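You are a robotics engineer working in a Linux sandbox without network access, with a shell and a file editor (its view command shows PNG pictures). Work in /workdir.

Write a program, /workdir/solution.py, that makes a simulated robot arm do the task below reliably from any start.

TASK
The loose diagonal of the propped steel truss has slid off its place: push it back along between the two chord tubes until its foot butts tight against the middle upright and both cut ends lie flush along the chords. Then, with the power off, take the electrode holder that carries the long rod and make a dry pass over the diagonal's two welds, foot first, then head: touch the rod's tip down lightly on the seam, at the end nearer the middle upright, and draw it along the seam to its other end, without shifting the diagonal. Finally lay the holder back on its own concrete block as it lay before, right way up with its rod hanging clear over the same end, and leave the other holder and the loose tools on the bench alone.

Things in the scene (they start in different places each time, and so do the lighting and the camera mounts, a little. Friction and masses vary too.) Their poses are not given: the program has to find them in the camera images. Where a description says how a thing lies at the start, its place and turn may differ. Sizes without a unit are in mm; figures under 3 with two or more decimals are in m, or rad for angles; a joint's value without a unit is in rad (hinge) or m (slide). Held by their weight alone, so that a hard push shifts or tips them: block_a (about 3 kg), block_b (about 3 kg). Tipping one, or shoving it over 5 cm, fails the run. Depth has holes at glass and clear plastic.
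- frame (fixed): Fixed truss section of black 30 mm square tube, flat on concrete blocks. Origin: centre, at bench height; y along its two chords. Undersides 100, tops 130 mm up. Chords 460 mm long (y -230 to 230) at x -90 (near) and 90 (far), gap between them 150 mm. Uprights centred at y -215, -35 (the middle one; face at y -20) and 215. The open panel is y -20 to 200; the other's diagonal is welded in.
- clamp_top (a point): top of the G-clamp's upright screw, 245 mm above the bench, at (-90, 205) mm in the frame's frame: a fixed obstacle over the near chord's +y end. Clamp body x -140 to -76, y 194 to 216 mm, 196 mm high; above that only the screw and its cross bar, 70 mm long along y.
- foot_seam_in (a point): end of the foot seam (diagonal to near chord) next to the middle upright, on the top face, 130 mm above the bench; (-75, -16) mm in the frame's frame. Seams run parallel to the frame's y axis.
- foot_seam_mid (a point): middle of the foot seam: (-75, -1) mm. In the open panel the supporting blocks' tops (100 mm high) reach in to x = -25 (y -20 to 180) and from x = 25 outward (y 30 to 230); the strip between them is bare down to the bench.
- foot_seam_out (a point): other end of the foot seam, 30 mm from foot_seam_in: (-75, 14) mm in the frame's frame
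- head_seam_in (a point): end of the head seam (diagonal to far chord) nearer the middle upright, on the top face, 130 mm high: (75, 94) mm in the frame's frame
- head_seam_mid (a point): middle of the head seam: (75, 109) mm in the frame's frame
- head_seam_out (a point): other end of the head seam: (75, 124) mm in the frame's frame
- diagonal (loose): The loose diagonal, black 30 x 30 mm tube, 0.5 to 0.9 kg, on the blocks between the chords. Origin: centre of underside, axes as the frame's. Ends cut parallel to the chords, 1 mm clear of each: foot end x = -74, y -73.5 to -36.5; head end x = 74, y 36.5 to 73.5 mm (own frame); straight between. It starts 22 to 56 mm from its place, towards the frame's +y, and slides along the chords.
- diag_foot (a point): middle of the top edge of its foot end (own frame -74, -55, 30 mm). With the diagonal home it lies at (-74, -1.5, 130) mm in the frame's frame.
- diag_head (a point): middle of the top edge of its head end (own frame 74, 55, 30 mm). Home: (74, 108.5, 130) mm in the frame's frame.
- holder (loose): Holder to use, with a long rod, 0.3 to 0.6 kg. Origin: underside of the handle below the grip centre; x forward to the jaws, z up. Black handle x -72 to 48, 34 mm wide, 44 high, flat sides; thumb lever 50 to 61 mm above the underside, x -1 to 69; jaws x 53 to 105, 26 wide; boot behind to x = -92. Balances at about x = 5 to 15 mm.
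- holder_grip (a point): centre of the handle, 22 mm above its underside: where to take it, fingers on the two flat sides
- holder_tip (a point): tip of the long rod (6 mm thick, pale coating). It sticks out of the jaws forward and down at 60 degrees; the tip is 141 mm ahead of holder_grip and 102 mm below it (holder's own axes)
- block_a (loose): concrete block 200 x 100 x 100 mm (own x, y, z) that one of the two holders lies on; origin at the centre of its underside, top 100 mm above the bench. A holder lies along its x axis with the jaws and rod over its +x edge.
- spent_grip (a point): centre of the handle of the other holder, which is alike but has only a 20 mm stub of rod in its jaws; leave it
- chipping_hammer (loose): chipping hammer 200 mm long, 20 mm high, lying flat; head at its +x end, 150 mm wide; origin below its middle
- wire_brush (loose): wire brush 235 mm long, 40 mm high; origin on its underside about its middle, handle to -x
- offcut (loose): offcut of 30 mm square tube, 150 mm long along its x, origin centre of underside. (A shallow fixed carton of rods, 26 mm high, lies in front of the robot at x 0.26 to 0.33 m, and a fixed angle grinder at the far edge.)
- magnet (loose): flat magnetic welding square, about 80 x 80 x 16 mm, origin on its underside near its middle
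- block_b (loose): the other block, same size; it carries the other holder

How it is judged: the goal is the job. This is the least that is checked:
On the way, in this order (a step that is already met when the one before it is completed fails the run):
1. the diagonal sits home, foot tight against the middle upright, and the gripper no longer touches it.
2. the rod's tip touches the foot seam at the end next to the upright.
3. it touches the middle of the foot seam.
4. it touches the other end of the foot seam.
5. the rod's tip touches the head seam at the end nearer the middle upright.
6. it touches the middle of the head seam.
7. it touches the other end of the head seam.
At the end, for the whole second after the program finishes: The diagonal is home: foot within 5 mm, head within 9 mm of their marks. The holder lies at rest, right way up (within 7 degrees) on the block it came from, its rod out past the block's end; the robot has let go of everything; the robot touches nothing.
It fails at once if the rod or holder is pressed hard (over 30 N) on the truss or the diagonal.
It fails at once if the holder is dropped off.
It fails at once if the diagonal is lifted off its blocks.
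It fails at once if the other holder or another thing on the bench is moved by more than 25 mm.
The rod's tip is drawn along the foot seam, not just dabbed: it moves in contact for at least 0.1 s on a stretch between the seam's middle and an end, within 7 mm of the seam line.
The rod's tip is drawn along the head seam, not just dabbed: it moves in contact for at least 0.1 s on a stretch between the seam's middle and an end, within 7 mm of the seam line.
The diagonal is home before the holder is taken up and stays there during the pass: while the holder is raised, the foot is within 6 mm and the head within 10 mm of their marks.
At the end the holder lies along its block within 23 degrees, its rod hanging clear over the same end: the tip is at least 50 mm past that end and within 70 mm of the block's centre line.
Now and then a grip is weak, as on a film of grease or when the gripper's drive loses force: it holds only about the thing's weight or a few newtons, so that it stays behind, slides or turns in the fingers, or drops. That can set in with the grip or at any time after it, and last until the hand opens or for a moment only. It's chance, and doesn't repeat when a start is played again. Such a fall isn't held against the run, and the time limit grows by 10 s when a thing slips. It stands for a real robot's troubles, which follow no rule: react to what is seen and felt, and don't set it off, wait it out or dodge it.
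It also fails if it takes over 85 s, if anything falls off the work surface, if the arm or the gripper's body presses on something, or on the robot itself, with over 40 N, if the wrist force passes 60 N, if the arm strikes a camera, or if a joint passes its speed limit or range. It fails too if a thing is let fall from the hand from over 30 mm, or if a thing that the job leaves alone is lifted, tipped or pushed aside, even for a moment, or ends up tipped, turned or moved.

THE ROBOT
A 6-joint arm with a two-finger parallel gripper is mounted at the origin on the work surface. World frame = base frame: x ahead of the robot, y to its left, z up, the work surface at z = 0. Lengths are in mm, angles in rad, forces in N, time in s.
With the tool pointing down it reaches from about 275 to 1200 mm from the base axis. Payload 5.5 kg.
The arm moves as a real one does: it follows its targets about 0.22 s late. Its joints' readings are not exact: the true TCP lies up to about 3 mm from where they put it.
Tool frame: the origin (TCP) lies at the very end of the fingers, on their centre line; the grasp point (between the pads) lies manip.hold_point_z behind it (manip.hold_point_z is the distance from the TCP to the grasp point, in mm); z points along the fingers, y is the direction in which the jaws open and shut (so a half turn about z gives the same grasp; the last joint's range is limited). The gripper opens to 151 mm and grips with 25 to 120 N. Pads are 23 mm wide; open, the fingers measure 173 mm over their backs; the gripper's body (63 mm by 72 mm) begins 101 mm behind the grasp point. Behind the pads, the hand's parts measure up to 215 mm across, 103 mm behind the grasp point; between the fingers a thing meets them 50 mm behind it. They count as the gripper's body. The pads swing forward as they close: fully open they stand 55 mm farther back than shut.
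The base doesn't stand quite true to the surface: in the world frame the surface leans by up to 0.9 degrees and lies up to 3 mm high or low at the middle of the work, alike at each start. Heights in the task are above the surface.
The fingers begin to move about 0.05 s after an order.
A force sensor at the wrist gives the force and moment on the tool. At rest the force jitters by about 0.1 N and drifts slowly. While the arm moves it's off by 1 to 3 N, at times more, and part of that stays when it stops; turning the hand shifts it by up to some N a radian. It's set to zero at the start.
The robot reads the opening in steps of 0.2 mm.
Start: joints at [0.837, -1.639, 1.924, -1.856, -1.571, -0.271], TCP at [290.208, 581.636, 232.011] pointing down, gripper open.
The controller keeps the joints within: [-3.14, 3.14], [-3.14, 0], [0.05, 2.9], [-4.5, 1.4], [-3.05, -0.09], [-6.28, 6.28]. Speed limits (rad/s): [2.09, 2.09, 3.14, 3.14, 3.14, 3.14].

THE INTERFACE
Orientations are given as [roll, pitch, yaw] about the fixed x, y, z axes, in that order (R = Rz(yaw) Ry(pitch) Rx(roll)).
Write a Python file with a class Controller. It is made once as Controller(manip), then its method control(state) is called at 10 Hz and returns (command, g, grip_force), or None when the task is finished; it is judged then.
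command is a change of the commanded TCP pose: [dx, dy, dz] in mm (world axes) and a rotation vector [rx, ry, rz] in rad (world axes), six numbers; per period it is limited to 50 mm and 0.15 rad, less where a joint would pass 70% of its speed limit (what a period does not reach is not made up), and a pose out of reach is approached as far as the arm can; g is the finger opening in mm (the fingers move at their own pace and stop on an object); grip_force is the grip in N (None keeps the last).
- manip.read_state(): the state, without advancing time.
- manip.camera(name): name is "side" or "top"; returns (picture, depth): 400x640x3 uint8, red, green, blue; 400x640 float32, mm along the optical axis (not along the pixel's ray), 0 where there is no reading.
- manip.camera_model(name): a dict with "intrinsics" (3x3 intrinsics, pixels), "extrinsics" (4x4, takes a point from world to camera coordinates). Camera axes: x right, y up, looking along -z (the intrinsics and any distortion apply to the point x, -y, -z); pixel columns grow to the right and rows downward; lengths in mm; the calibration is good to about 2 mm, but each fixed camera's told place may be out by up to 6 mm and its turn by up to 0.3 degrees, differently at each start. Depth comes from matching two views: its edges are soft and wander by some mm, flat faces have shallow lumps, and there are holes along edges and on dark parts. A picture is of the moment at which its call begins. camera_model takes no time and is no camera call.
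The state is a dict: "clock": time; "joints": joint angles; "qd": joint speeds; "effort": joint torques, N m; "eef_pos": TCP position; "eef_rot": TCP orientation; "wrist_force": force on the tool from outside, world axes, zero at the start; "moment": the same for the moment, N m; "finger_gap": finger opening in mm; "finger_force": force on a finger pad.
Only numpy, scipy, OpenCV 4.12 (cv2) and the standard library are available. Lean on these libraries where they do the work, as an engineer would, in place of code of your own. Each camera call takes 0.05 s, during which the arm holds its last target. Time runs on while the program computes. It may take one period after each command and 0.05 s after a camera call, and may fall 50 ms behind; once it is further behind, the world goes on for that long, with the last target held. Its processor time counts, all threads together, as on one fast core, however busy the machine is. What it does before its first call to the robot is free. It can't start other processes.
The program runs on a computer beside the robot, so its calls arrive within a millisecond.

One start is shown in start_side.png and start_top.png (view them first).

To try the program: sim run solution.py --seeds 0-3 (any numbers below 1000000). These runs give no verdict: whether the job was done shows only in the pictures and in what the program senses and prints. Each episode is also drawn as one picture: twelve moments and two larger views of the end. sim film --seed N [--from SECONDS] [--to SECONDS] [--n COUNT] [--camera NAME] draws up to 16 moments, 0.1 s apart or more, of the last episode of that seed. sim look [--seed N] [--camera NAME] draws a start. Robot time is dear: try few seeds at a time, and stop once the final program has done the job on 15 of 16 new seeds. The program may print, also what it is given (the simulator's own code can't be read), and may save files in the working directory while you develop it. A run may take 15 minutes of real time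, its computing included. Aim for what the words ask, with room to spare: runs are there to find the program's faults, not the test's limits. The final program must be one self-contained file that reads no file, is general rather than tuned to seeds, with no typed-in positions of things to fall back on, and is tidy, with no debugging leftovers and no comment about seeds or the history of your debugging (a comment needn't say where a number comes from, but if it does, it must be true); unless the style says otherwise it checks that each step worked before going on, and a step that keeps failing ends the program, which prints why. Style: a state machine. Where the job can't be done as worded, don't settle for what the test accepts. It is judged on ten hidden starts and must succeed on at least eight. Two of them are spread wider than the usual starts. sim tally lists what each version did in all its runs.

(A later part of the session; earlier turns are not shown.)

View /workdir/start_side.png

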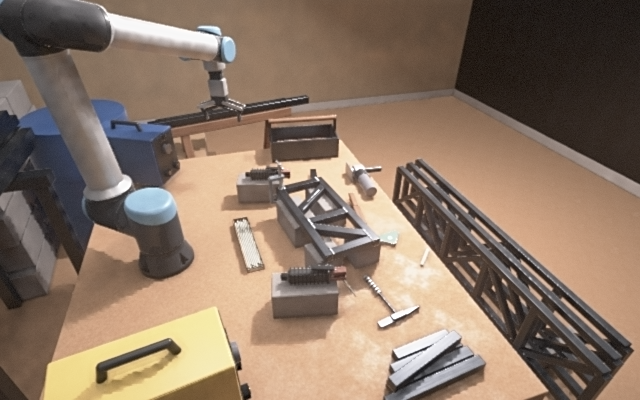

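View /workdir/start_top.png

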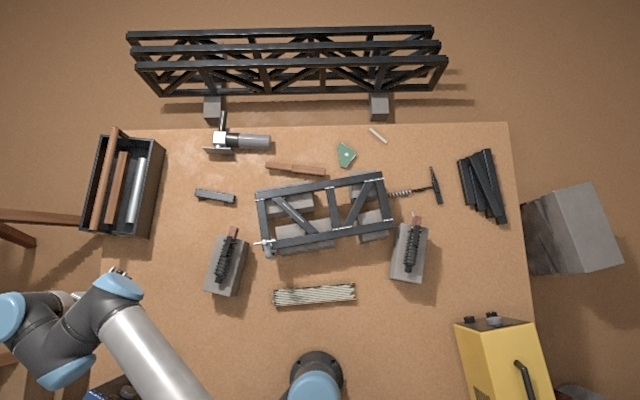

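```bash
cd /workdir; sed -i '/DBG.append/d' p_vision.py; cat > exp_ctl.py <<'E'
import pickle,time
DOWN=np.diag([1.,-1,-1])
class Controller:
    def __init__(s,manip):
        s.m=manip; s.cmd=None; s.gap=151.; s.gf=40.; s.g=s.run(); s.log=[]; s.tag=''
    def control(s,st):
        s.st=st; s.tcp=Pose(np.array(st['eef_pos']),Rotation.from_euler('xyz',st['eef_rot']).as_matrix()); s.f=np.array(st['wrist_force'])
        if s.cmd is None: s.cmd=s.target=s.tcp
        try: next(s.g)
        except StopIteration:
            pickle.dump(s.log,open('/workdir/data/exp.pkl','wb')); return None
        d=np.r_[s.target.p-s.cmd.p,Rotation.from_matrix(s.target.R@s.cmd.R.T).as_rotvec()]
        s.cmd=s.target; s.log.append((s.tag,st,s.cmd.p.copy()))
        return d,s.gap,s.gf
    def move(s,goal,v=250):
        a=s.target; r=Rotation.from_matrix(goal.R@a.R.T).as_rotvec()
        n=int(max(np.linalg.norm(goal.p-a.p)/v,np.linalg.norm(r)/0.7)/DT)+3
        for i in range(1,n+1):
            u=(1-np.cos(np.pi*i/n))/2
            s.target=Pose(a.p+u*(goal.p-a.p),turn(r*u)@a.R); yield
    def wait(s,n):
        for i in range(n): yield
    def guard(s,d,v,lim,dist):
        yield from s.wait(5)
        f0=s.f
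        for i in range(int(dist/v/DT)):
            s.target=s.target.shifted(d*v*DT); yield
            if -(s.f-f0)@d>lim: break
        s.hit=s.tcp
        s.target=s.tcp
        yield from s.wait(6)
    def run(s):
        top=View(s.m,'top',4); side=View(s.m,'side',4); H=top.height_map()
        fr=find_frame(top,H); dg=find_diagonal(top,H,fr).mean(); st=find_stands(H,fr)
        h=max(st,key=lambda a:rod_evidence(top,a[0])[0])[0]
        F=top.bench@fr; h=top.bench@h
        def hand(p,yaw,B=None): return (B or F)@Pose(np.array(p,float),turn(yaw*EZ)@DOWN)
        yaw=np.radians(126.6)
        s.gap=0; s.tag='go'
        yield
        yield from s.move(s.target.shifted(80*EZ))
        yield from s.move(hand((90,140,300),yaw))
        yield from s.move(hand((90,140,148),yaw))
        s.tag='ztouch'
        yield from s.guard(-EZ,8,5,35)
        dz=F.inverse()(s.hit.p)[2]-130; print('dz',dz); F=F.shifted(dz*EZ); h=h.shifted(dz*EZ)
        s.tag='go'
        yield from s.move(hand((90,140,145),yaw))
        p=np.array([28,53.5+dg+18.5+28*.743])+25*np.array([-.596,.803])
        yield from s.move(hand((*p,145),yaw))
        s.tag='down'
        yield from s.move(hand((*p,113),yaw),60)
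        s.tag='push'
        yield from s.guard(-F.R[:,1],15,16,dg+30)
        print('push end',F.inverse()(s.hit.p),p,dg)
        s.tag='go'
        yield from s.move(s.target.shifted(F.R@np.array([-6,8,0])))
        yield from s.move(s.target.shifted(170*EZ))
        s.gap=80
        yield from s.move(hand((8,0,180),np.pi,h))
        yield from s.wait(3)
        t2=View(s.m,'top',3,top.bench); print('diag',find_diagonal(t2,t2.height_map(),fr))
        yield
        yield from s.move(hand((8,0,6),np.pi,h),150)
        s.tag='grip'
        yield from s.wait(4)
        s.gap=0; s.gf=100
        yield from s.wait(15)
        s.tag='lift'
        G=s.target
        yield from s.move(s.target.shifted(15*EZ),50)
        yield from s.wait(5)
        yield from s.move(s.target.shifted(170*EZ))
        s.tag='carry'
        a=np.radians(15)
        def tip(p): return hand(np.array(p)-turn(a*EZ)@np.array([133,0,-86]),np.pi+a)
        yield from s.move(tip((90,20,210)))
        yield from s.move(tip((90,20,142)))
        s.tag='tipz'
        yield from s.guard(-EZ,5,3,25)
        T=tip((0,0,0)).p
        print('tipz',F.R.T@(s.hit.p-T))
        s.tag='press'
        for i in range(3):
            s.target=s.target.shifted(-.3*EZ); yield from s.wait(5)
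        s.tag='slide'
        for i in range(20):
            s.target=s.target.shifted(F.R[:,1]); yield
        s.tag='go'
        yield from s.move(tip((90,20,142)))
        yield from s.move(tip((55,0,142)))
        yield from s.move(tip((55,0,120)),60)
        s.tag='tipx'
        yield from s.guard(F.R[:,0],8,3,35)
        print('tipx',F.R.T@(s.hit.p-T))
        s.tag='go'
        yield from s.move(tip((55,0,120)),60)
        s.tag='tipy'
        yield from s.guard(-F.R[:,1],8,3,35)
        print('tipy',F.R.T@(s.hit.p-T))
        s.tag='go'
        yield from s.move(tip((55,0,120)),60)
        yield from s.move(tip((55,0,210)))
        yield from s.move(G.shifted(180*EZ))
        yield from s.move(G.shifted(10*EZ))
        s.tag='place'
        yield from s.guard(-EZ,10,6,20)
        s.gap=80
        yield from s.wait(10)
        yield from s.move(G.shifted(150*EZ))
E
cat p_head.py p_vision.py exp_ctl.py > exp.py; sim run exp.py --seeds 0; ls pics
cat > pl.py <<'E'
import pickle,numpy as np,sys
np.set_printoptions(precision=2,suppress=True,linewidth=200,floatmode='fixed')
L=pickle.load(open('data/exp.pkl','rb'))
for i,(t,s,c) in enumerate(L):
    if t in('go','carry') and i%4: continue
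    print('%-6s %5.1f'%(t,s['clock']),(c-s['eef_pos']).round(2),'z%.2f'%s['eef_pos'][2],s['wrist_force'],(s['moment']*1000).round().astype(int),'%.1f %.0f'%(s['finger_gap'],s['finger_force']))
E
python3 pl.py > o.txt; wc o.txt; head -230 o.txt
```

```bash
cd /workdir; tail -n +231 o.txt
```

```text
seed 0: ran (52.47 s, 0.32 s of it while the program computed)
  peaks (forces smoothed over 0.04 s; joint_speed as a share of its limit): {'wrist_N': 25.66, 'joint_speed': 0.36}
  printed:
    dz 1.3332736429053398
    push end [ 13.0632719   96.30700857 113.0228328 ] [ 13.1   159.379] 46.5
    diag [-8.5  -9.75]
    tipz [ 89.83123138  20.13841027 129.87643056]
    tipx [ 73.49888157   0.17686158 119.45067611]
    tipy [ 54.62508265 -20.06588486 119.42270327]
seed 0 drawn, picture: /workdir/pics/film_13_0.png
1 run
all.png
film_13_0.png
z.png
  370  5599 30865 o.txt
go       0.0 [0.00 0.00 0.00] z232.00 [0.00 0.00 0.00] [ 0 -1  1] 150.7 0
go       1.1 [ 0.12  0.14 50.57] z241.43 [-0.44  0.39 -1.41] [-8 -3 -5] 100.0 0
go       1.5 [ 3.72 -6.85 11.92] z299.88 [0.15 0.70 0.85] [26 23 -3] 32.4 0
go       1.9 [ 26.05 -40.95  -0.89] z311.13 [0.07 0.66 0.24] [108  82  -4] -0.0 0
go       2.3 [ 45.65 -72.67  -2.38] z309.80 [-0.89  1.64  1.25] [85 54 -5] 0.0 0
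go       2.7 [ 56.64 -91.38  -2.98] z306.82 [ 0.04  1.79 -1.22] [55 52 -6] 0.0 0
go       3.1 [ 57.44 -93.50  -2.94] z303.12 [ 0.13  0.29 -0.49] [23 17  6] 0.0 0
go       3.5 [ 47.91 -78.12  -2.49] z299.61 [ 0.35  0.36 -0.85] [-25 -18  15] -0.0 0
go       3.9 [ 29.55 -47.89  -1.58] z296.78 [ 0.06 -0.38 -0.91] [-57 -41  12] -0.0 0
go       4.3 [  6.49 -10.53  -4.92] z295.09 [-0.22 -0.56 -0.12] [-72 -54   0] 0.0 0
go       4.7 [ -0.26  -0.64 -68.20] z273.75 [-0.81 -0.55  1.24] [17 11  5] 0.0 0
go       5.1 [ -0.73  -0.06 -43.39] z186.14 [-1.34 -0.07 -1.22] [30  7 -1] 0.0 0
ztouch   5.2 [ -0.40  -0.03 -24.70] z167.45 [ 0.22 -0.80 -1.06] [21 -2 -5] -0.0 0
ztouch   5.3 [ -0.14  -0.02 -12.02] z154.77 [-0.31 -0.21 -1.80] [38 -1  1] -0.0 0
ztouch   5.4 [ 0.08 -0.04 -5.21] z147.96 [-0.79  0.14 -1.14] [24 20 -5] -0.0 0
ztouch   5.5 [ 0.08 -0.04 -2.19] z144.94 [-0.83 -0.36 -0.05] [25 17  5] -0.0 0
ztouch   5.6 [ 0.05 -0.02 -0.92] z143.67 [-0.75  0.05  0.02] [43  3 -3] 0.0 0
ztouch   5.7 [ 0.02 -0.01 -1.18] z143.14 [-0.52 -0.20 -0.11] [31  1  5] -0.0 0
ztouch   5.8 [-0.00 -0.00 -1.74] z142.90 [-0.49 -0.07 -0.00] [24  4 -6] 0.0 0
ztouch   5.9 [-0.01 -0.01 -2.15] z142.50 [-0.39 -0.15  0.11] [ 33  14 -14] 0.0 0
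ztouch   6.0 [-0.02  0.00 -2.38] z141.93 [-0.60  0.06  0.09] [20 23 -2] 0.0 0
ztouch   6.1 [-0.01 -0.01 -2.47] z141.22 [-0.64  0.07 -0.11] [28 11  2] 0.0 0
ztouch   6.2 [-0.00 -0.01 -2.51] z140.46 [-0.56 -0.35  0.06] [36  6 -1] 0.0 0
ztouch   6.3 [ 0.00 -0.01 -2.52] z139.67 [-0.70 -0.16  0.09] [31 -2 -4] 0.0 0
ztouch   6.4 [-0.01 -0.01 -2.52] z138.88 [-0.74 -0.00 -0.13] [21 13  1] -0.0 0
ztouch   6.5 [-0.00 -0.01 -2.52] z138.07 [-0.83 -0.24 -0.03] [36 18 -4] 0.0 0
ztouch   6.6 [-0.01 -0.01 -2.53] z137.28 [-0.67  0.11  0.06] [33 25  3] -0.0 0
ztouch   6.7 [-0.00 -0.01 -2.54] z136.49 [-0.53 -0.10  0.12] [39  7  3] 0.0 0
ztouch   6.8 [-0.01 -0.00 -2.54] z135.69 [-0.64 -0.05 -0.12] [45 40  2] 0.0 0
ztouch   6.9 [-0.00 -0.00 -2.54] z134.89 [-0.88  0.03  0.18] [40 17 -9] 0.0 0
ztouch   7.0 [ 0.00 -0.01 -2.53] z134.08 [-0.74 -0.06  0.03] [39 20 -8] 0.0 0
ztouch   7.1 [-0.01 -0.01 -2.53] z133.29 [-0.74  0.09  0.15] [29 25 -8] -0.0 0
ztouch   7.2 [ 0.00 -0.00 -2.52] z132.48 [-0.67  0.16 -0.02] [42 15 -4] 0.0 0
ztouch   7.3 [-0.01 -0.01 -2.53] z131.68 [-0.47 -0.06 -0.02] [26 21  8] 0.0 0
ztouch   7.4 [-0.01 -0.02 -2.53] z130.89 [-0.76 -0.07 -0.01] [27 14 10] 0.0 0
ztouch   7.5 [-0.00 -0.00 -2.52] z130.08 [-0.43 -0.08  0.02] [22 22  4] -0.0 0
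ztouch   7.6 [-0.01 -0.01 -2.54] z129.29 [-0.49  0.01 -0.04] [29 16 15] -0.0 0
ztouch   7.7 [-0.00 -0.01 -2.53] z128.48 [-0.43  0.12 -0.08] [ 23  12 -12] 0.0 0
ztouch   7.8 [ 0.01 -0.02 -2.52] z127.67 [-0.43  0.17 -0.03] [23  3 -9] 0.0 0
ztouch   7.9 [-0.01 -0.00 -2.54] z126.89 [-0.54  0.36  0.18] [28  8  3] -0.0 0
ztouch   8.0 [0.00 0.00 0.00] z126.09 [-2.26 -0.03  7.66] [148 552  -3] 0.0 5
ztouch   8.1 [-0.16  0.00  0.10] z125.99 [-10.45   2.23  18.72] [ 889 4039  -29] 0.0 9
ztouch   8.2 [-0.14 -0.02  0.02] z126.07 [-6.21  1.18 10.10] [ 502 2316  -19] 0.0 5
ztouch   8.3 [-0.09 -0.02 -0.02] z126.10 [-3.16  0.55  4.81] [ 246 1091   -4] 0.0 2
ztouch   8.4 [-0.06 -0.01 -0.04] z126.13 [-1.81  0.29  2.51] [161 536   1] 0.0 1
ztouch   8.5 [-0.04 -0.01 -0.05] z126.13 [-1.30  0.12  1.51] [115 309   0] 0.0 1
go       8.7 [ 0.01 -0.04 11.10] z126.23 [-0.50 -0.12 -0.06] [29 16  8] 0.0 0
go       9.1 [-33.43  16.64   2.24] z138.74 [ 0.09 -0.87  0.40] [ -54 -142    3] 0.0 0
down     9.5 [-21.75  10.65  -1.51] z141.17 [-1.77  0.50 -0.28] [100 159   2] -0.0 0
down     9.6 [-10.99   5.27  -4.92] z141.11 [-0.63  0.34  0.41] [115 175  -5] -0.0 0
down     9.7 [-4.98  2.29 -9.50] z140.50 [-1.49  0.06 -0.11] [ 87 120   6] -0.0 0
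down     9.8 [ -2.21   0.93 -13.87] z138.75 [-0.63  0.07  0.18] [54 62 -9] 0.0 0
down     9.9 [ -1.01   0.34 -16.69] z135.45 [-0.76  0.18  0.12] [54 30 -3] -0.0 0
down    10.0 [ -0.48   0.10 -17.24] z130.81 [-0.95  0.37 -0.27] [30 36  2] 0.0 0
down    10.1 [ -0.24   0.00 -15.27] z125.36 [-0.11 -0.06 -0.37] [29 10 -8] 0.0 0
down    10.2 [ -0.10  -0.03 -11.01] z119.89 [-1.07  0.09 -0.20] [26  2  2] 0.0 0
push    10.3 [-0.01 -0.02 -6.34] z115.22 [-0.66 -0.42 -0.24] [28 17 -6] 0.0 0
push    10.4 [ 0.05 -0.02 -3.10] z111.98 [-0.66  0.07 -0.04] [30 15  8] -0.0 0
push    10.5 [ 0.06 -0.02 -1.37] z110.24 [-0.60 -0.08 -0.19] [21 12  5] 0.0 0
push    10.6 [ 0.04 -0.01 -0.58] z109.46 [-0.55 -0.17  0.05] [30 16  7] 0.0 0
push    10.7 [ 0.01 -0.01 -0.25] z109.13 [-0.52 -0.13  0.24] [36 14  3] 0.0 0
push    10.8 [-0.31 -1.48 -0.10] z108.98 [-0.64 -0.13  0.07] [23 14 -9] 0.0 0
push    10.9 [-0.64 -2.86 -0.04] z108.93 [-0.47  0.02  0.16] [ 47  11 -10] -0.0 0
push    11.0 [-0.83 -3.81 -0.00] z108.90 [-0.45 -0.05  0.05] [48 23  2] -0.0 0
push    11.1 [-0.93 -4.28  0.01] z108.90 [-0.85 -0.27 -0.14] [37  4  5] 0.0 0
push    11.2 [-0.98 -4.49  0.01] z108.91 [-0.92  0.18 -0.54] [34 10  5] 0.0 0
push    11.3 [-1.00 -4.56  0.02] z108.90 [-0.86 -0.24 -0.07] [19 11 -7] 0.0 0
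push    11.4 [-1.02 -4.59  0.01] z108.92 [-0.65 -0.36 -0.38] [ 35  30 -16] 0.0 0
push    11.5 [-1.01 -4.61  0.02] z108.92 [-0.64 -0.06 -0.27] [30  1 -8] 0.0 0
push    11.6 [-1.03 -4.71  0.02] z108.92 [-0.39  1.33 -0.04] [ 584 -130    0] -0.0 1
push    11.7 [-1.04 -4.74  0.01] z108.94 [-0.09  1.21  0.00] [ 583 -171    0] -0.0 1
push    11.8 [-1.06 -4.75  0.00] z108.96 [-0.18  1.24 -0.11] [ 582 -176    3] -0.0 1
push    11.9 [-1.05 -4.75  0.01] z108.96 [0.29 1.52 0.16] [ 643 -150    8] -0.0 1
push    12.0 [-1.06 -4.76 -0.00] z108.97 [-0.09  1.30 -0.25] [ 634 -161   17] -0.0 1
push    12.1 [-1.07 -4.76 -0.00] z108.98 [0.08 1.49 0.10] [ 633 -178    2] -0.0 1
push    12.2 [-1.08 -4.76 -0.00] z108.99 [-0.10  1.48  0.16] [ 622 -197   -2] -0.0 1
push    12.3 [-1.07 -4.75 -0.00] z109.00 [ 0.03  1.73 -0.05] [ 634 -226    1] -0.0 1
push    12.4 [-1.08 -4.74 -0.01] z109.02 [-0.34  1.80 -0.07] [ 622 -219   14] -0.0 1
push    12.5 [-1.08 -4.76 -0.02] z109.03 [ 0.09  1.85 -0.01] [ 639 -216    1] -0.0 1
push    12.6 [-1.10 -4.75 -0.03] z109.05 [0.00 1.69 0.31] [ 639 -221   11] -0.0 1
push    12.7 [-1.07 -4.76 -0.01] z109.03 [-0.11  1.53  0.01] [ 639 -221    2] -0.0 1
push    12.8 [-1.09 -4.75 -0.03] z109.06 [-0.00  1.52  0.02] [ 627 -232    2] -0.0 1
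push    12.9 [-1.09 -4.75 -0.02] z109.06 [-0.02  1.38  0.11] [ 642 -218    1] -0.0 1
push    13.0 [-1.09 -4.76 -0.02] z109.07 [0.31 1.25 0.12] [ 626 -230   15] -0.0 1
push    13.1 [-1.09 -4.75 -0.03] z109.08 [-0.10  1.76  0.33] [ 642 -205   11] -0.0 1
push    13.2 [-1.10 -4.75 -0.03] z109.09 [-0.03  1.47  0.36] [ 639 -237   27] -0.0 1
push    13.3 [-1.09 -4.75 -0.02] z109.09 [0.03 1.31 0.23] [ 648 -202   16] -0.0 1
push    13.4 [-1.10 -4.75 -0.02] z109.10 [-0.16  1.74  0.31] [ 612 -162   14] -0.0 1
push    13.5 [-1.09 -4.75 -0.02] z109.10 [-0.23  1.98  0.34] [ 638 -212    9] -0.0 1
push    13.6 [-1.10 -4.75 -0.02] z109.11 [-0.08  1.67  0.04] [ 633 -203   13] -0.0 1
push    13.7 [-1.10 -4.76 -0.03] z109.12 [-0.07  1.71  0.15] [ 641 -237   19] -0.0 1
push    13.8 [-1.11 -4.75 -0.03] z109.14 [-0.06  1.40  0.27] [ 646 -216   20] -0.0 1
push    13.9 [-1.09 -4.75 -0.03] z109.14 [-0.31  1.50  0.25] [ 652 -204    4] -0.0 1
push    14.0 [-1.10 -4.76 -0.02] z109.14 [-0.13  1.64  0.44] [ 663 -224    2] -0.0 1
push    14.1 [-1.10 -4.76 -0.03] z109.16 [0.07 1.55 0.49] [ 651 -216   -3] -0.0 1
push    14.2 [-1.09 -4.75 -0.02] z109.16 [0.05 1.57 0.34] [ 653 -208    2] -0.0 1
push    14.3 [-1.10 -4.75 -0.03] z109.17 [-0.12  1.66  0.46] [ 647 -207   -3] -0.0 1
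push    14.4 [-1.10 -4.75 -0.03] z109.18 [0.16 1.58 0.38] [ 659 -216    5] -0.0 1
push    14.5 [-1.10 -4.76 -0.03] z109.19 [0.01 1.77 0.53] [ 652 -218    9] -0.0 1
push    14.6 [-1.11 -4.74 -0.03] z109.20 [0.02 1.44 0.36] [ 647 -228    2] -0.0 1
push    14.7 [-1.09 -4.76 -0.02] z109.19 [-0.02  1.45  0.31] [ 647 -218   14] -0.0 1
push    14.8 [-1.09 -4.76 -0.02] z109.20 [-0.10  1.70  0.51] [ 643 -227   19] -0.0 1
push    14.9 [-1.11 -4.76 -0.03] z109.22 [-0.07  1.20  0.06] [ 629 -177    8] -0.0 1
push    15.0 [-1.10 -4.75 -0.02] z109.22 [-0.20  1.41  0.09] [ 644 -221    6] -0.0 1
push    15.1 [-1.10 -4.76 -0.03] z109.23 [-0.06  1.67  0.47] [ 640 -218    1] -0.0 1
push    15.2 [-1.10 -4.94 -0.00] z109.21 [0.42 7.26 1.35] [2866 -350   29] -0.0 3
push    15.3 [0.00 0.00 0.00] z109.21 [ 2.42 17.86  2.76] [ 7012 -1165    65] -0.0 8
push    15.4 [ 0.11  0.34 -0.01] z109.21 [ 3.92 25.98  3.98] [10186 -1837   125] 0.0 11
push    15.5 [ 0.05  0.01 -0.02] z109.23 [ 3.02 18.44  2.45] [ 7247 -1464    72] 0.0 8
push    15.6 [-0.04 -0.24 -0.04] z109.25 [ 2.25 11.55  1.52] [4556 -996   44] -0.0 5
push    15.7 [-0.09 -0.38 -0.04] z109.25 [1.50 8.40 1.15] [3267 -713   37] -0.0 3
push    15.8 [-0.12 -0.46 -0.04] z109.25 [1.06 6.99 1.05] [2744 -599   25] -0.0 3
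go      15.9 [-1.16  1.77 -0.05] z109.25 [0.95 6.44 0.96] [2540 -548   30] -0.0 3
go      16.3 [-1.38  3.14 19.72] z109.33 [-0.70  0.13 -0.43] [56 47  9] 0.0 0
go      16.7 [-0.45  0.24 83.71] z152.95 [-0.76  0.95 -1.19] [23  6 -6] 0.0 0
go      17.1 [-1.87 -2.24 27.89] z251.27 [-0.49  0.44  2.27] [29 16  6] 0.0 0
go      17.5 [-13.27 -48.99   0.94] z278.09 [-0.20  1.69 -0.71] [177 -12   9] 54.3 0
go      17.9 [-25.41 -91.67  -0.23] z279.00 [-0.08  1.70 -0.16] [127  -8  -4] 80.1 0
go      18.3 [ -28.58 -100.08   -0.22] z278.72 [-0.58  0.44  0.21] [ 27   5 -19] 80.1 0
go      18.7 [-20.29 -70.40  -0.30] z278.59 [-0.50 -0.60  0.08] [-74  29   1] 80.1 0
go      19.1 [ -4.72 -16.20  -0.09] z278.34 [-1.67 -1.62  0.58] [-123   57    9] 80.1 0
go      19.7 [-0.05 -0.20 -2.17] z278.24 [-0.77 -0.17  0.00] [10 14 -7] 80.1 0
go      20.1 [ -0.11  -0.01 -38.84] z267.84 [-0.53 -0.51  0.11] [23 26  3] 80.1 0
go      20.5 [ -0.29   0.21 -58.49] z211.99 [-1.27 -0.68  0.35] [10  4 -6] 80.1 0
go      20.9 [ -0.19   0.17 -34.60] z141.03 [-0.54 -0.59 -0.57] [  4  10 -11] 80.1 0
grip    21.1 [ -0.04   0.01 -12.94] z117.19 [-0.51 -0.83 -0.59] [ 4  4 -5] 80.1 0
grip    21.2 [ 0.04 -0.10 -6.19] z110.44 [-0.47 -0.51 -0.38] [18 13 -1] 80.1 0
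grip    21.3 [ 0.06 -0.11 -2.70] z106.95 [-0.57 -0.35 -0.18] [ 24  10 -15] 80.1 0
grip    21.4 [ 0.04 -0.07 -1.14] z105.39 [-0.91 -0.37  0.08] [ 9 19 -5] 80.1 0
grip    21.5 [ 0.01 -0.03 -0.48] z104.73 [-0.86 -0.47 -0.12] [28 25  2] 80.1 0
grip    21.6 [ 0.00 -0.01 -0.22] z104.47 [-0.66 -0.24 -0.29] [10 -4  1] 73.7 0
grip    21.7 [ 0.00 -0.02 -0.08] z104.33 [-0.71 -0.32 -0.30] [11  3 -5] 57.8 0
grip    21.8 [-0.00 -0.01 -0.04] z104.29 [-0.66 -0.23 -0.14] [23  0 -4] 41.7 0
grip    21.9 [-0.30  0.45 -0.65] z104.90 [-1.30  0.20  7.01] [563 213   6] 31.5 101
grip    22.0 [-0.29  0.43 -0.63] z104.88 [-1.64  0.82  8.45] [651 306 -12] 31.5 101
grip    22.1 [-0.29  0.44 -0.63] z104.88 [-1.60  0.83  8.53] [665 306   5] 31.5 101
grip    22.2 [-0.29  0.44 -0.63] z104.88 [-1.77  0.85  8.51] [649 309   3] 31.5 101
grip    22.3 [-0.29  0.45 -0.63] z104.88 [-1.74  0.91  8.56] [667 340   1] 31.5 101
grip    22.4 [-0.28  0.44 -0.62] z104.87 [-1.73  1.00  8.60] [644 336  -5] 31.5 101
grip    22.5 [-0.29  0.44 -0.62] z104.87 [-1.81  0.88  8.41] [658 319   2] 31.5 101
grip    22.6 [-0.29  0.45 -0.64] z104.89 [-1.71  0.80  8.49] [648 321  -2] 31.5 101
grip    22.7 [-0.28  0.44 -0.62] z104.87 [-1.87  0.77  8.49] [669 329   5] 31.5 101
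grip    22.8 [-0.28  0.44 -0.63] z104.88 [-1.77  0.85  8.53] [655 328  10] 31.5 101
grip    22.9 [-0.28  0.44 -0.63] z104.88 [-1.60  0.94  8.50] [658 338   7] 31.5 101
lift    23.0 [-0.29  0.44  0.80] z104.88 [-1.81  0.77  8.44] [663 330  -1] 31.5 101
lift    23.1 [-0.29  0.43  4.53] z104.91 [-0.85 -0.45  5.48] [144 -44   3] 31.5 101
lift    23.2 [-0.05  0.09  9.03] z105.04 [-0.90 -0.55 -4.25] [-49 -23  -3] 31.5 101
lift    23.3 [ 0.24 -0.42 11.48] z106.34 [-1.08 -0.45 -4.97] [ 28 -15   4] 31.5 101
lift    23.4 [ 0.23 -0.40  9.83] z109.42 [-0.66 -0.21 -4.50] [ 11 -18   5] 31.5 101
lift    23.5 [ 0.19 -0.34  6.24] z113.01 [-0.90 -0.87 -4.45] [  0 -35 -12] 31.5 101
lift    23.6 [ 0.16 -0.30  3.35] z115.90 [-0.41 -0.55 -4.41] [  4 -16  10] 31.5 101
lift    23.7 [ 0.15 -0.29  1.70] z117.55 [-1.29 -0.55 -4.59] [ -7 -37   0] 31.5 101
lift    23.8 [ 0.17 -0.31  0.96] z118.29 [-0.90 -0.43 -4.43] [  2 -30   3] 31.5 101
lift    23.9 [ 0.19 -0.35  0.65] z118.60 [-0.92 -0.46 -4.67] [ 23 -24  -1] 31.5 101
lift    24.0 [ 0.19 -0.37  5.64] z118.73 [-0.83 -0.51 -4.72] [ -2 -38  -8] 31.5 101
lift    24.1 [ 0.24 -0.41 20.20] z118.94 [-1.01 -0.36 -5.42] [ -5 -46  -9] 31.5 101
lift    24.2 [ 0.31 -0.53 40.71] z121.04 [-0.91 -0.47 -5.88] [ 14 -28   3] 31.5 101
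lift    24.3 [ 0.36 -0.59 61.31] z128.18 [-0.38 -0.50 -6.14] [  5 -29   6] 31.5 101
lift    24.4 [ 0.25 -0.42 76.86] z142.15 [-1.50 -0.36 -6.08] [  5 -30  -5] 31.5 101
lift    24.5 [ 0.03 -0.06 84.20] z162.55 [-1.43 -1.09 -5.21] [ 13 -31 -16] 31.5 101
lift    24.6 [-0.23  0.38 81.84] z187.52 [-0.26 -0.44 -4.16] [-14 -37  -3] 31.5 101
lift    24.7 [-0.43  0.71 69.79] z214.33 [-1.56  0.05 -4.10] [-18 -28 -11] 31.5 101
lift    24.8 [-0.51  0.82 49.44] z239.81 [-1.61 -1.07 -3.82] [-14 -23  -4] 31.5 101
carry   24.9 [ 0.01  4.19 28.36] z260.93 [-1.02 -0.27 -3.12] [ -6 -20  -5] 31.5 101
carry   25.3 [ 8.33 62.48  2.20] z287.90 [-0.94 -2.91 -4.33] [-292    2    5] 31.5 101
carry   25.7 [12.31 99.93  1.29] z290.18 [-2.21 -1.07 -4.07] [-104   -9  -13] 31.5 101
carry   26.1 [ 8.25 72.07  1.04] z291.46 [-1.26 -0.74 -3.63] [188 -40 -12] 31.5 101
carry   26.5 [  1.19   9.97 -22.81] z291.96 [-0.35  0.27 -3.81] [290 -53  -4] 31.5 101
tipz    26.9 [ -0.05   0.24 -25.86] z250.51 [-2.01 -0.30 -5.48] [  7 -28  -9] 31.5 101
tipz    27.0 [  0.23  -0.08 -12.81] z237.46 [-1.25 -1.11 -5.61] [ 23 -31   1] 31.5 101
tipz    27.1 [ 0.36 -0.20 -5.47] z230.12 [-0.40 -0.81 -5.58] [ 20 -14  -8] 31.5 101
tipz    27.2 [ 0.36 -0.22 -2.06] z226.71 [-0.94 -0.89 -4.82] [ 21 -18  -9] 31.5 101
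tipz    27.3 [ 0.34 -0.21 -0.61] z225.26 [-0.61 -0.74 -4.72] [ 24 -36   6] 31.5 101
tipz    27.4 [ 0.32 -0.21 -0.48] z224.63 [-0.71 -0.83 -4.80] [  5 -20   1] 31.5 101
tipz    27.5 [ 0.30 -0.20 -0.74] z224.39 [-0.76 -0.71 -4.39] [ 11 -31  -4] 31.5 101
tipz    27.6 [ 0.29 -0.19 -0.96] z224.11 [-0.75 -0.74 -4.39] [  7 -31   4] 31.5 101
tipz    27.7 [ 0.29 -0.20 -1.06] z223.71 [-0.94 -0.74 -4.57] [ 11 -32  -7] 31.5 101
tipz    27.8 [ 0.29 -0.19 -1.10] z223.25 [-0.78 -0.71 -4.47] [ 20 -32   4] 31.5 101
tipz    27.9 [ 0.30 -0.20 -1.13] z222.78 [-0.95 -0.94 -4.46] [ 21 -12  -7] 31.5 101
tipz    28.0 [ 0.30 -0.20 -1.13] z222.28 [-0.95 -0.92 -4.56] [ 10 -15  -8] 31.5 101
tipz    28.1 [ 0.29 -0.21 -1.14] z221.79 [-0.81 -0.85 -4.44] [  9 -15  -1] 31.5 101
tipz    28.2 [ 0.30 -0.20 -1.14] z221.29 [-0.67 -0.58 -4.47] [  3 -29  -2] 31.5 101
tipz    28.3 [ 0.30 -0.20 -1.14] z220.79 [-1.01 -0.72 -4.69] [ 12 -13  -5] 31.5 101
tipz    28.4 [ 0.30 -0.21 -1.13] z220.28 [-0.88 -0.74 -4.36] [  0 -18 -13] 31.5 101
tipz    28.5 [ 0.29 -0.19 -1.15] z219.80 [-0.75 -0.82 -4.57] [ -2 -34   7] 31.5 101
tipz    28.6 [ 0.30 -0.20 -1.14] z219.29 [-0.66 -0.95 -4.56] [ 22 -27 -11] 31.5 101
tipz    28.7 [ 0.30 -0.20 -1.14] z218.79 [-0.54 -0.75 -4.55] [ 23 -34  -1] 31.5 101
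tipz    28.8 [ 0.30 -0.20 -1.13] z218.28 [-0.76 -0.79 -4.48] [ 22 -28  -6] 31.5 101
tipz    28.9 [ 0.30 -0.19 -1.13] z217.78 [-0.89 -0.59 -4.49] [ 16 -29  13] 31.5 101
tipz    29.0 [ 0.30 -0.20 -1.15] z217.30 [-0.62 -0.66 -4.34] [  6 -17 -18] 31.5 101
tipz    29.1 [ 0.31 -0.19 -1.13] z216.78 [-0.73 -0.90 -4.40] [  7 -16  -7] 31.5 101
tipz    29.2 [ 0.30 -0.20 -1.13] z216.28 [-0.64 -1.06 -4.50] [ -1 -23   0] 31.5 101
tipz    29.3 [ 0.30 -0.20 -1.15] z215.80 [-0.78 -0.90 -4.46] [ 19 -26  -6] 31.5 101
tipz    29.4 [ 0.30 -0.20 -1.15] z215.30 [-0.78 -0.92 -4.39] [ -2 -26  -5] 31.5 101
tipz    29.5 [ 0.30 -0.19 -1.15] z214.80 [-0.77 -0.71 -4.46] [  5 -38   9] 31.5 101
tipz    29.6 [ 0.30 -0.20 -1.14] z214.29 [-0.92 -0.85 -4.53] [ 11 -32   1] 31.5 101
tipz    29.7 [ 0.29 -0.20 -1.16] z213.81 [-0.78 -0.80 -4.80] [  6 -42   6] 31.5 101
tipz    29.8 [ 0.28 -0.19 -1.18] z213.33 [-1.01 -0.60 -3.73] [ 39 -16   2] 31.5 101
tipz    29.9 [ 0.20 -0.14 -1.27] z212.92 [-1.30 -0.69 -2.63] [ 30 -46   5] 31.5 102
tipz    30.0 [0.00 0.00 0.00] z212.53 [-1.47 -0.54 -1.46] [ 29 -53 -15] 31.5 102
tipz    30.1 [-0.06  0.05  0.34] z212.19 [-1.32 -0.95 -0.89] [ -12 -236  -30] 31.5 102
tipz    30.2 [-0.11  0.01  0.36] z212.17 [ 0.07 -0.74 -1.79] [  51 -702    3] 31.5 102
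tipz    30.3 [-0.07 -0.05  0.23] z212.29 [-0.16 -0.58 -1.87] [  91 -602    9] 31.5 102
tipz    30.4 [-0.01 -0.08  0.17] z212.36 [-0.67 -0.51 -1.63] [ 144 -424   16] 31.5 102
tipz    30.5 [ 0.04 -0.09  0.14] z212.38 [-1.16 -0.38 -1.30] [ 202 -184   45] 31.5 102
press   30.6 [ 0.07 -0.09 -0.17] z212.40 [-1.42 -0.94 -1.22] [   7 -113  -10] 31.5 102
press   30.7 [ 0.07 -0.02 -0.19] z212.42 [-1.47 -1.25 -1.10] [-154  -66  -45] 31.5 102
press   30.8 [ 0.06 -0.05 -0.10] z212.32 [-1.70 -0.65 -0.81] [ 76 -59  11] 31.5 102
press   30.9 [ 0.05 -0.09 -0.01] z212.24 [-1.45 -0.43 -0.53] [ 194 -144   46] 31.5 102
press   31.0 [ 0.03 -0.10  0.04] z212.19 [-1.10 -0.28 -0.88] [ 247 -294   55] 31.5 102
press   31.1 [ 0.01 -0.11 -0.24] z212.17 [-0.68 -0.22 -1.06] [ 301 -450   80] 31.5 102
press   31.2 [-0.02 -0.13 -0.23] z212.15 [-0.53 -0.16 -1.13] [ 366 -533   81] 31.5 102
press   31.3 [-0.02 -0.12 -0.14] z212.07 [-1.02  0.02 -0.64] [ 420 -321  103] 31.5 102
press   31.4 [-0.01 -0.12 -0.05] z211.98 [-1.37  0.09 -0.16] [ 467 -255  101] 31.5 102
press   31.5 [-0.02 -0.12 -0.02] z211.94 [-1.44  0.26 -0.04] [ 500 -273  131] 31.5 102
press   31.6 [-0.02 -0.13 -0.30] z211.92 [-1.18  0.17 -0.04] [ 534 -331  126] 31.5 102
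press   31.7 [-0.03 -0.14 -0.27] z211.90 [-1.28  0.29 -0.03] [ 547 -311  158] 31.5 102
press   31.8 [-0.04 -0.07 -0.20] z211.83 [-1.49 -0.42  0.29] [ 165 -218   37] 31.5 102
press   31.9 [-0.06  0.02 -0.16] z211.79 [-1.64 -1.06  0.46] [-116 -205  -29] 31.5 102
press   32.0 [-0.07  0.07 -0.13] z211.76 [-1.49 -1.64  0.28] [-333 -266  -97] 31.5 102
slide   32.1 [ 0.12  1.09 -0.13] z211.75 [-1.15 -1.67  0.12] [-378 -381 -116] 31.5 102
slide   32.2 [ 0.32  1.98 -0.12] z211.73 [-1.28 -1.39  0.31] [-266 -364  -78] 31.5 102
slide   32.3 [ 0.47  2.65 -0.14] z211.75 [-1.83 -1.91  0.59] [-397 -152  -97] 31.5 102
slide   32.4 [ 0.55  2.92 -0.12] z211.73 [-2.26 -1.27  0.83] [-191  -54  -57] 31.5 102
slide   32.5 [ 0.59  3.06 -0.12] z211.72 [-2.13 -1.49  0.70] [-313 -107  -90] 31.5 102
slide   32.6 [ 0.59  3.13 -0.13] z211.73 [-1.95 -1.58  0.59] [-308 -129  -89] 31.5 102
slide   32.7 [ 0.61  3.17 -0.12] z211.72 [-1.84 -1.79  0.41] [-302 -136  -93] 31.5 102
slide   32.8 [ 0.62  3.15 -0.11] z211.70 [-1.91 -1.47  0.82] [-275  -88  -86] 31.5 102
slide   32.9 [ 0.61  3.17 -0.13] z211.71 [-1.95 -1.54  0.52] [-254 -117  -82] 31.5 102
slide   33.0 [ 0.60  3.17 -0.13] z211.70 [-2.11 -1.98  0.52] [-447  -89 -138] 31.5 102
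```

```text
slide   33.1 [ 0.62  3.16 -0.12] z211.69 [-1.98 -1.46  0.67] [-292 -113  -96] 31.5 102
slide   33.2 [ 0.61  3.17 -0.12] z211.69 [-1.64 -1.27  0.58] [-240 -123  -76] 31.5 102
slide   33.3 [ 0.61  3.17 -0.12] z211.68 [-1.64 -1.59  0.61] [-353 -101  -96] 31.5 102
slide   33.4 [ 0.61  3.16 -0.12] z211.68 [-1.83 -1.62  0.62] [-240 -122  -85] 31.5 102
slide   33.5 [ 0.61  3.18 -0.13] z211.68 [-2.14 -1.85  0.59] [-454 -109 -102] 31.5 102
slide   33.6 [ 0.61  3.15 -0.11] z211.66 [-1.91 -1.50  0.43] [-269 -104  -82] 31.5 102
slide   33.7 [ 0.61  3.17 -0.12] z211.66 [-1.78 -1.56  0.58] [-239 -123  -81] 31.5 102
slide   33.8 [ 0.61  3.17 -0.12] z211.66 [-1.73 -1.69  0.37] [-361  -78  -92] 31.5 102
slide   33.9 [ 0.62  3.16 -0.11] z211.64 [-1.87 -1.50  0.62] [-229 -110  -90] 31.5 102
slide   34.0 [ 0.62  3.18 -0.11] z211.64 [-2.20 -2.01  0.56] [-411  -84 -102] 31.5 102
go      34.1 [-0.63 -2.74  3.18] z211.63 [-1.98 -1.56  0.30] [-287  -99  -96] 31.5 102
go      34.5 [-20.27 -12.87   5.01] z219.66 [-0.11 -1.06 -4.37] [ -62 -121   -3] 31.5 101
go      34.9 [-9.79 -3.39 -5.00] z224.20 [-1.81 -0.18 -4.26] [-62 163  12] 31.5 101
go      35.3 [ -0.13  -0.33 -10.83] z213.53 [-0.98 -1.23 -4.34] [ 9 -9 -1] 31.5 101
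tipx    35.4 [ 0.13 -0.29 -6.28] z208.98 [-0.53 -0.79 -4.41] [ 13 -23 -11] 31.5 101
tipx    35.5 [ 0.27 -0.29 -2.91] z205.61 [-1.22 -1.20 -4.73] [ 15 -21  -3] 31.5 101
tipx    35.6 [ 0.30 -0.27 -1.05] z203.75 [-0.65 -1.12 -4.64] [ -1 -28  -9] 31.5 101
tipx    35.7 [ 0.31 -0.25 -0.20] z202.90 [-0.75 -0.83 -4.52] [  5 -34 -19] 31.5 101
tipx    35.8 [ 0.30 -0.24  0.17] z202.53 [-0.80 -0.89 -4.54] [ 10 -24  -8] 31.5 101
tipx    35.9 [ 1.08 -0.40  0.32] z202.38 [-0.87 -0.77 -4.46] [ 12 -22  -3] 31.5 101
tipx    36.0 [ 1.82 -0.58  0.38] z202.32 [-0.94 -0.84 -4.35] [20 -6 -6] 31.5 101
tipx    36.1 [ 2.32 -0.70  0.40] z202.30 [-0.72 -0.67 -4.30] [ 18   8 -13] 31.5 101
tipx    36.2 [ 2.55 -0.72  0.41] z202.29 [-0.79 -0.80 -4.39] [ 14 -18  -3] 31.5 101
tipx    36.3 [ 2.67 -0.75  0.42] z202.28 [-0.98 -0.80 -4.49] [  3 -29 -19] 31.5 101
tipx    36.4 [ 2.72 -0.75  0.42] z202.28 [-0.91 -0.94 -4.63] [ 14 -31  -8] 31.5 101
tipx    36.5 [ 2.74 -0.76  0.42] z202.28 [-0.89 -0.75 -4.57] [ 20 -15   2] 31.5 101
tipx    36.6 [ 2.75 -0.77  0.44] z202.27 [-0.87 -0.63 -4.45] [ 24 -21  -4] 31.5 101
tipx    36.7 [ 2.76 -0.75  0.43] z202.28 [-0.93 -0.75 -4.62] [ 4 -8 -5] 31.5 101
tipx    36.8 [ 2.75 -0.75  0.42] z202.29 [-0.99 -0.79 -4.50] [17 -9  1] 31.5 101
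tipx    36.9 [ 2.75 -0.77  0.42] z202.29 [-0.97 -0.87 -4.48] [  2 -21 -21] 31.5 101
tipx    37.0 [ 2.75 -0.76  0.42] z202.29 [-0.78 -0.68 -4.53] [ 21 -30 -16] 31.5 101
tipx    37.1 [ 2.75 -0.76  0.42] z202.29 [-0.74 -0.89 -4.54] [ 12 -22  -1] 31.5 101
tipx    37.2 [ 2.75 -0.76  0.43] z202.29 [-0.88 -0.84 -4.50] [ 11 -15  -9] 31.5 101
tipx    37.3 [ 2.76 -0.76  0.42] z202.29 [-0.74 -0.95 -4.30] [  4 -22  14] 31.5 101
tipx    37.4 [ 2.75 -0.76  0.42] z202.30 [-0.77 -0.79 -4.28] [  5 -19  -9] 31.5 101
tipx    37.5 [ 2.75 -0.76  0.42] z202.29 [-0.84 -0.80 -4.65] [  9 -30  10] 31.5 101
tipx    37.6 [ 2.75 -0.76  0.43] z202.29 [-0.81 -0.95 -4.73] [ 16 -35  -4] 31.5 101
tipx    37.7 [ 2.76 -0.76  0.43] z202.29 [-0.86 -0.97 -4.45] [  2 -11   4] 31.5 101
tipx    37.8 [ 2.75 -0.76  0.42] z202.30 [-1.06 -1.08 -4.53] [  6 -14   6] 31.5 101
tipx    37.9 [ 2.75 -0.76  0.42] z202.30 [-1.08 -0.84 -4.42] [ 21 -18  -3] 31.5 101
tipx    38.0 [ 2.75 -0.75  0.42] z202.30 [-0.88 -0.76 -4.61] [ 10 -22  -1] 31.5 101
tipx    38.1 [ 2.76 -0.76  0.43] z202.29 [-0.95 -0.57 -4.53] [  8 -24  -5] 31.5 101
tipx    38.2 [ 2.75 -0.76  0.42] z202.30 [-0.93 -0.86 -4.41] [ 12 -31  10] 31.5 101
tipx    38.3 [ 2.76 -0.75  0.42] z202.30 [-0.70 -0.82 -4.71] [ -2 -33  -4] 31.5 101
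tipx    38.4 [ 2.80 -0.78  0.45] z202.28 [-1.70 -0.76 -4.06] [108 450  28] 31.5 101
tipx    38.5 [0.00 0.00 0.00] z202.17 [-3.95 -0.26 -3.69] [ 307 1383   96] 31.5 101
tipx    38.6 [-0.48  0.08  0.14] z202.03 [-5.23  0.30 -3.28] [ 484 2024  143] 31.5 102
tipx    38.7 [-0.30  0.00  0.35] z201.83 [-3.09 -0.33 -5.42] [ 182 1096   59] 31.5 101
tipx    38.8 [ 0.05 -0.15  0.47] z201.71 [-2.02 -0.48 -4.97] [154 684  33] 31.5 101
tipx    38.9 [ 0.23 -0.22  0.49] z201.68 [-1.74 -0.46 -4.80] [130 457  47] 31.5 101
tipx    39.0 [ 0.32 -0.24  0.50] z201.67 [-1.44 -0.50 -4.84] [110 353   3] 31.5 101
go      39.3 [-8.18  1.56  0.70] z201.74 [-0.54 -0.76 -4.79] [  5 -89 -11] 31.5 101
tipy    39.7 [-5.23  0.95  0.57] z202.13 [-1.10 -0.71 -4.43] [24 32  4] 31.5 101
tipy    39.8 [-2.50  0.38  0.47] z202.22 [-1.16 -0.90 -4.51] [32 42 -7] 31.5 101
tipy    39.9 [-1.00  0.06  0.43] z202.27 [-0.85 -0.79 -4.50] [ 14  20 -14] 31.5 101
tipy    40.0 [-0.26 -0.11  0.42] z202.27 [-0.86 -0.71 -4.65] [24 -6 -6] 31.5 101
tipy    40.1 [ 0.06 -0.17  0.42] z202.28 [-0.82 -0.75 -4.77] [ 21 -18   1] 31.5 101
tipy    40.2 [ 0.01 -0.98  0.42] z202.28 [-0.64 -0.67 -4.63] [ 19 -39 -10] 31.5 101
tipy    40.3 [-0.08 -1.75  0.43] z202.27 [-0.81 -0.67 -4.62] [ 38 -31   4] 31.5 101
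tipy    40.4 [-0.17 -2.26  0.43] z202.28 [-0.69 -0.62 -4.56] [ 38 -25   3] 31.5 101
tipy    40.5 [-0.22 -2.50  0.43] z202.28 [-0.58 -0.48 -4.59] [ 10 -27  -4] 31.5 101
tipy    40.6 [-0.24 -2.61  0.44] z202.28 [-0.65 -0.66 -4.57] [ 30 -29  -2] 31.5 101
tipy    40.7 [-0.25 -2.65  0.43] z202.29 [-0.67 -0.71 -4.53] [ 25 -32   3] 31.5 101
tipy    40.8 [-0.26 -2.67  0.43] z202.30 [-0.84 -0.66 -4.56] [ 28 -26   7] 31.5 101
tipy    40.9 [-0.26 -2.68  0.43] z202.30 [-0.92 -0.46 -4.55] [ 16 -20 -11] 31.5 101
tipy    41.0 [-0.26 -2.69  0.44] z202.29 [-0.81 -0.80 -4.59] [ 20 -21   1] 31.5 101
tipy    41.1 [-0.26 -2.69  0.43] z202.30 [-0.80 -0.78 -4.54] [ 17 -31   3] 31.5 101
tipy    41.2 [-0.26 -2.69  0.44] z202.30 [-0.72 -0.69 -4.69] [ 33 -23  -7] 31.5 101
tipy    41.3 [-0.26 -2.69  0.43] z202.31 [-0.60 -0.75 -4.63] [ 23 -31  -2] 31.5 101
tipy    41.4 [-0.26 -2.69  0.43] z202.31 [-0.71 -0.66 -4.79] [ 19 -34   2] 31.5 101
tipy    41.5 [-0.26 -2.69  0.44] z202.31 [-0.59 -0.71 -4.75] [ 11 -27 -13] 31.5 101
tipy    41.6 [-0.26 -2.70  0.43] z202.32 [-0.70 -0.75 -4.46] [ 11 -27  -4] 31.5 101
tipy    41.7 [-0.26 -2.69  0.44] z202.32 [-0.72 -0.68 -4.66] [ 36 -21  -9] 31.5 101
tipy    41.8 [-0.26 -2.69  0.43] z202.33 [-0.91 -0.53 -4.55] [  6 -33   1] 31.5 101
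tipy    41.9 [-0.26 -2.70  0.44] z202.33 [-0.89 -0.69 -4.39] [ 22 -19  -8] 31.5 101
tipy    42.0 [-0.26 -2.69  0.43] z202.34 [-0.71 -0.91 -4.58] [  3 -18 -11] 31.5 101
tipy    42.1 [-0.26 -2.70  0.43] z202.34 [-0.52 -0.53 -4.54] [ 17 -39  -1] 31.5 101
tipy    42.2 [-0.26 -2.70  0.44] z202.34 [-0.65 -0.87 -4.63] [ 20 -26 -17] 31.5 101
tipy    42.3 [-0.26 -2.69  0.43] z202.35 [-0.64 -0.77 -4.39] [25 -7 -2] 31.5 101
tipy    42.4 [-0.26 -2.70  0.43] z202.35 [-0.75 -0.79 -4.52] [ 12 -29 -12] 31.5 101
tipy    42.5 [-0.26 -2.69  0.43] z202.36 [-0.82 -0.86 -4.62] [  9 -23  -3] 31.5 101
tipy    42.6 [-0.27 -2.70  0.44] z202.36 [-1.02 -0.90 -4.53] [ 14 -16  -6] 31.5 101
tipy    42.7 [-0.26 -2.69  0.43] z202.37 [-0.56 -0.84 -4.56] [  0 -37  -4] 31.5 101
tipy    42.8 [-0.27 -2.72  0.44] z202.36 [-0.39 -0.02 -4.65] [ 355 -113   95] 31.5 101
tipy    42.9 [-0.28 -2.92  0.52] z202.28 [ 0.27  2.13 -4.87] [1282 -387  336] 31.5 102
tipy    43.0 [0.00 0.00 0.00] z202.22 [ 0.76  4.20 -4.90] [2250 -708  568] 31.5 102
tipy    43.1 [0.13 0.43 0.11] z202.11 [ 1.16  5.58 -4.68] [3022 -918  784] 31.5 102
tipy    43.2 [0.17 0.18 0.23] z201.99 [ 0.58  4.31 -3.72] [2379 -697  611] 31.5 102
tipy    43.3 [ 0.17 -0.11  0.30] z201.92 [-0.06  3.06 -3.18] [1780 -530  461] 31.5 102
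tipy    43.4 [ 0.15 -0.28  0.32] z201.89 [-0.12  2.47 -3.22] [1468 -502  380] 31.5 102
tipy    43.5 [ 0.15 -0.38  0.36] z201.86 [-0.04  2.14 -3.37] [1309 -498  331] 31.5 102
go      43.7 [1.30 4.40 0.49] z201.84 [-0.09  1.56 -3.44] [1132 -476  283] 31.5 102
go      44.1 [2.63 9.74 0.66] z202.03 [-0.77 -1.21 -4.70] [  6 -23  -7] 31.5 102
go      44.5 [ 0.57  0.53 57.30] z212.89 [-0.64 -0.19 -6.52] [ 40 -14   0] 31.5 102
go      44.9 [ -0.48 -12.76  13.75] z278.58 [-1.04 -0.60 -3.50] [ 74 -12   9] 31.5 102
go      45.3 [ -1.18 -74.67  -1.24] z291.01 [-1.03  0.87 -4.16] [285 -14  -7] 31.5 102
go      45.7 [ -2.55 -96.52  -2.56] z288.92 [-1.33 -0.29 -5.20] [ 47 -30  -3] 31.5 102
go      46.1 [ -1.58 -54.79  -1.44] z285.78 [-0.64 -2.13 -4.58] [-217  -32   -3] 31.5 102
go      46.5 [ -0.09  -4.53 -39.94] z281.69 [-0.11 -0.52 -3.94] [-146  -14    7] 31.5 102
go      46.9 [ -0.45   0.59 -80.46] z214.60 [-0.81  0.84 -4.40] [  0 -12   4] 31.5 102
place   47.2 [ -0.08   0.14 -27.03] z141.28 [-0.79 -0.70 -6.27] [  7 -17  -6] 31.5 102
place   47.3 [  0.15  -0.24 -12.94] z127.19 [-0.91 -0.30 -6.35] [  2 -49  -1] 31.5 102
place   47.4 [ 0.26 -0.43 -5.39] z119.64 [-0.33 -0.56 -5.41] [ 11 -23  -8] 31.5 102
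place   47.5 [ 0.25 -0.43 -2.02] z116.27 [-0.97 -0.53 -5.04] [  0 -28  -3] 31.5 102
place   47.6 [ 0.24 -0.41 -0.59] z114.84 [-0.77 -0.38 -4.82] [ 11 -41 -13] 31.5 102
place   47.7 [ 0.22 -0.38 -1.01] z114.26 [-0.82 -0.59 -4.65] [ -7 -27  -8] 31.5 102
place   47.8 [ 0.20 -0.37 -1.72] z113.97 [-0.87 -0.50 -4.48] [ -6 -25  -3] 31.5 102
place   47.9 [ 0.19 -0.35 -2.28] z113.53 [-0.58 -0.47 -4.47] [  4 -28 -10] 31.5 102
place   48.0 [ 0.20 -0.35 -2.53] z112.78 [-0.52 -0.36 -4.41] [ -1 -28   3] 31.5 102
place   48.1 [ 0.20 -0.36 -2.66] z111.91 [-0.64 -0.49 -4.59] [  5 -41  -3] 31.5 102
place   48.2 [ 0.21 -0.36 -2.70] z110.95 [-0.84 -0.75 -4.70] [  2 -17  -2] 31.5 102
place   48.3 [ 0.21 -0.36 -2.73] z109.98 [-0.99 -0.47 -4.32] [ -1 -33   6] 31.5 102
place   48.4 [ 0.20 -0.35 -2.75] z109.00 [-0.77 -0.46 -4.52] [ -2 -19  -9] 31.5 102
place   48.5 [ 0.21 -0.37 -2.73] z107.98 [-0.50 -0.34 -4.57] [ -2 -37  -7] 31.5 102
place   48.6 [ 0.21 -0.36 -2.75] z107.00 [-1.06 -0.44 -4.31] [-15 -27   6] 31.5 102
place   48.7 [ 0.21 -0.38 -2.73] z105.98 [-0.77 -0.48 -4.36] [  3 -20 -16] 31.5 102
place   48.8 [0.00 0.00 0.00] z104.99 [-2.11  1.73  7.71] [805 505 -21] 31.5 103
place   48.9 [-0.31  0.52  0.11] z104.88 [-3.58  3.37 12.42] [1621 1032  -12] 31.5 104
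place   49.0 [-0.33  0.53  0.05] z104.93 [-0.60 -0.58  3.85] [ 43 -66  18] 31.5 103
place   49.1 [-0.24  0.38  0.01] z104.98 [ 0.23 -1.77  0.69] [-400 -311    0] 31.5 102
place   49.2 [-0.13  0.21 -0.01] z104.99 [-0.34 -1.34 -0.15] [-359 -258    5] 31.5 102
place   49.3 [-0.07  0.11  0.01] z104.98 [-0.36 -1.31 -0.69] [-343 -244    7] 31.5 102
place   49.4 [-0.04  0.07 -0.01] z105.00 [-0.29 -1.26 -0.65] [-327 -230   -4] 31.5 102
place   49.5 [ 0.07 -0.11  0.15] z104.84 [-0.81 -0.39  0.11] [15 15  1] 37.8 0
place   49.6 [ 0.00 -0.03  0.02] z104.96 [-0.91 -0.37  0.24] [ 9  0 -8] 53.8 0
place   49.7 [ 0.00 -0.00 -0.01] z105.00 [-0.76 -0.40  0.16] [ 16  18 -10] 69.7 0
place   49.8 [ 0.01  0.00 -0.00] z104.99 [-0.93 -0.49  0.10] [ 8 18 -7] 79.9 0
place   49.9 [-0.01 -0.01 -0.01] z104.99 [-0.86 -0.33  0.06] [11  8 -9] 80.1 0
place   50.0 [ 0.00 -0.01  0.01] z104.98 [-0.86 -0.40 -0.05] [12 11 -8] 80.1 0
place   50.1 [-0.01 -0.01 -0.01] z105.00 [-0.84 -0.33 -0.02] [11  0 -7] 80.1 0
place   50.2 [-0.00 -0.00 -0.01] z104.99 [-0.88 -0.33 -0.03] [14 19  4] 80.1 0
place   50.3 [ 0.01 -0.02 -0.00] z104.99 [-0.84 -0.48  0.03] [18  4 -8] 80.1 0
place   50.4 [ 0.01 -0.01  5.68] z104.99 [-0.83 -0.40  0.14] [ 8 17  1] 80.1 0
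place   50.5 [ 0.06 -0.12 21.69] z105.16 [-0.98 -0.45 -0.45] [ -2  14 -12] 80.1 0
place   50.6 [ 0.17 -0.29 43.59] z107.46 [-0.68 -0.36 -1.27] [14  8  0] 80.1 0
place   50.7 [ 0.24 -0.38 64.31] z115.31 [-1.23  0.95 -1.45] [18 16  7] 80.1 0
place   50.8 [ 0.14 -0.22 77.80] z130.38 [-0.40  0.20 -1.26] [26 12 -2] 80.1 0
place   50.9 [-0.11  0.18 80.54] z151.85 [-1.91  1.10 -0.48] [ 21   6 -22] 80.1 0
place   51.0 [-0.38  0.62 71.45] z177.12 [-0.97  0.32 -0.52] [ 3  3 -4] 80.1 0
place   51.1 [-0.55  0.90 51.66] z202.59 [-1.07 -0.38  0.68] [ 13  15 -12] 80.1 0
```

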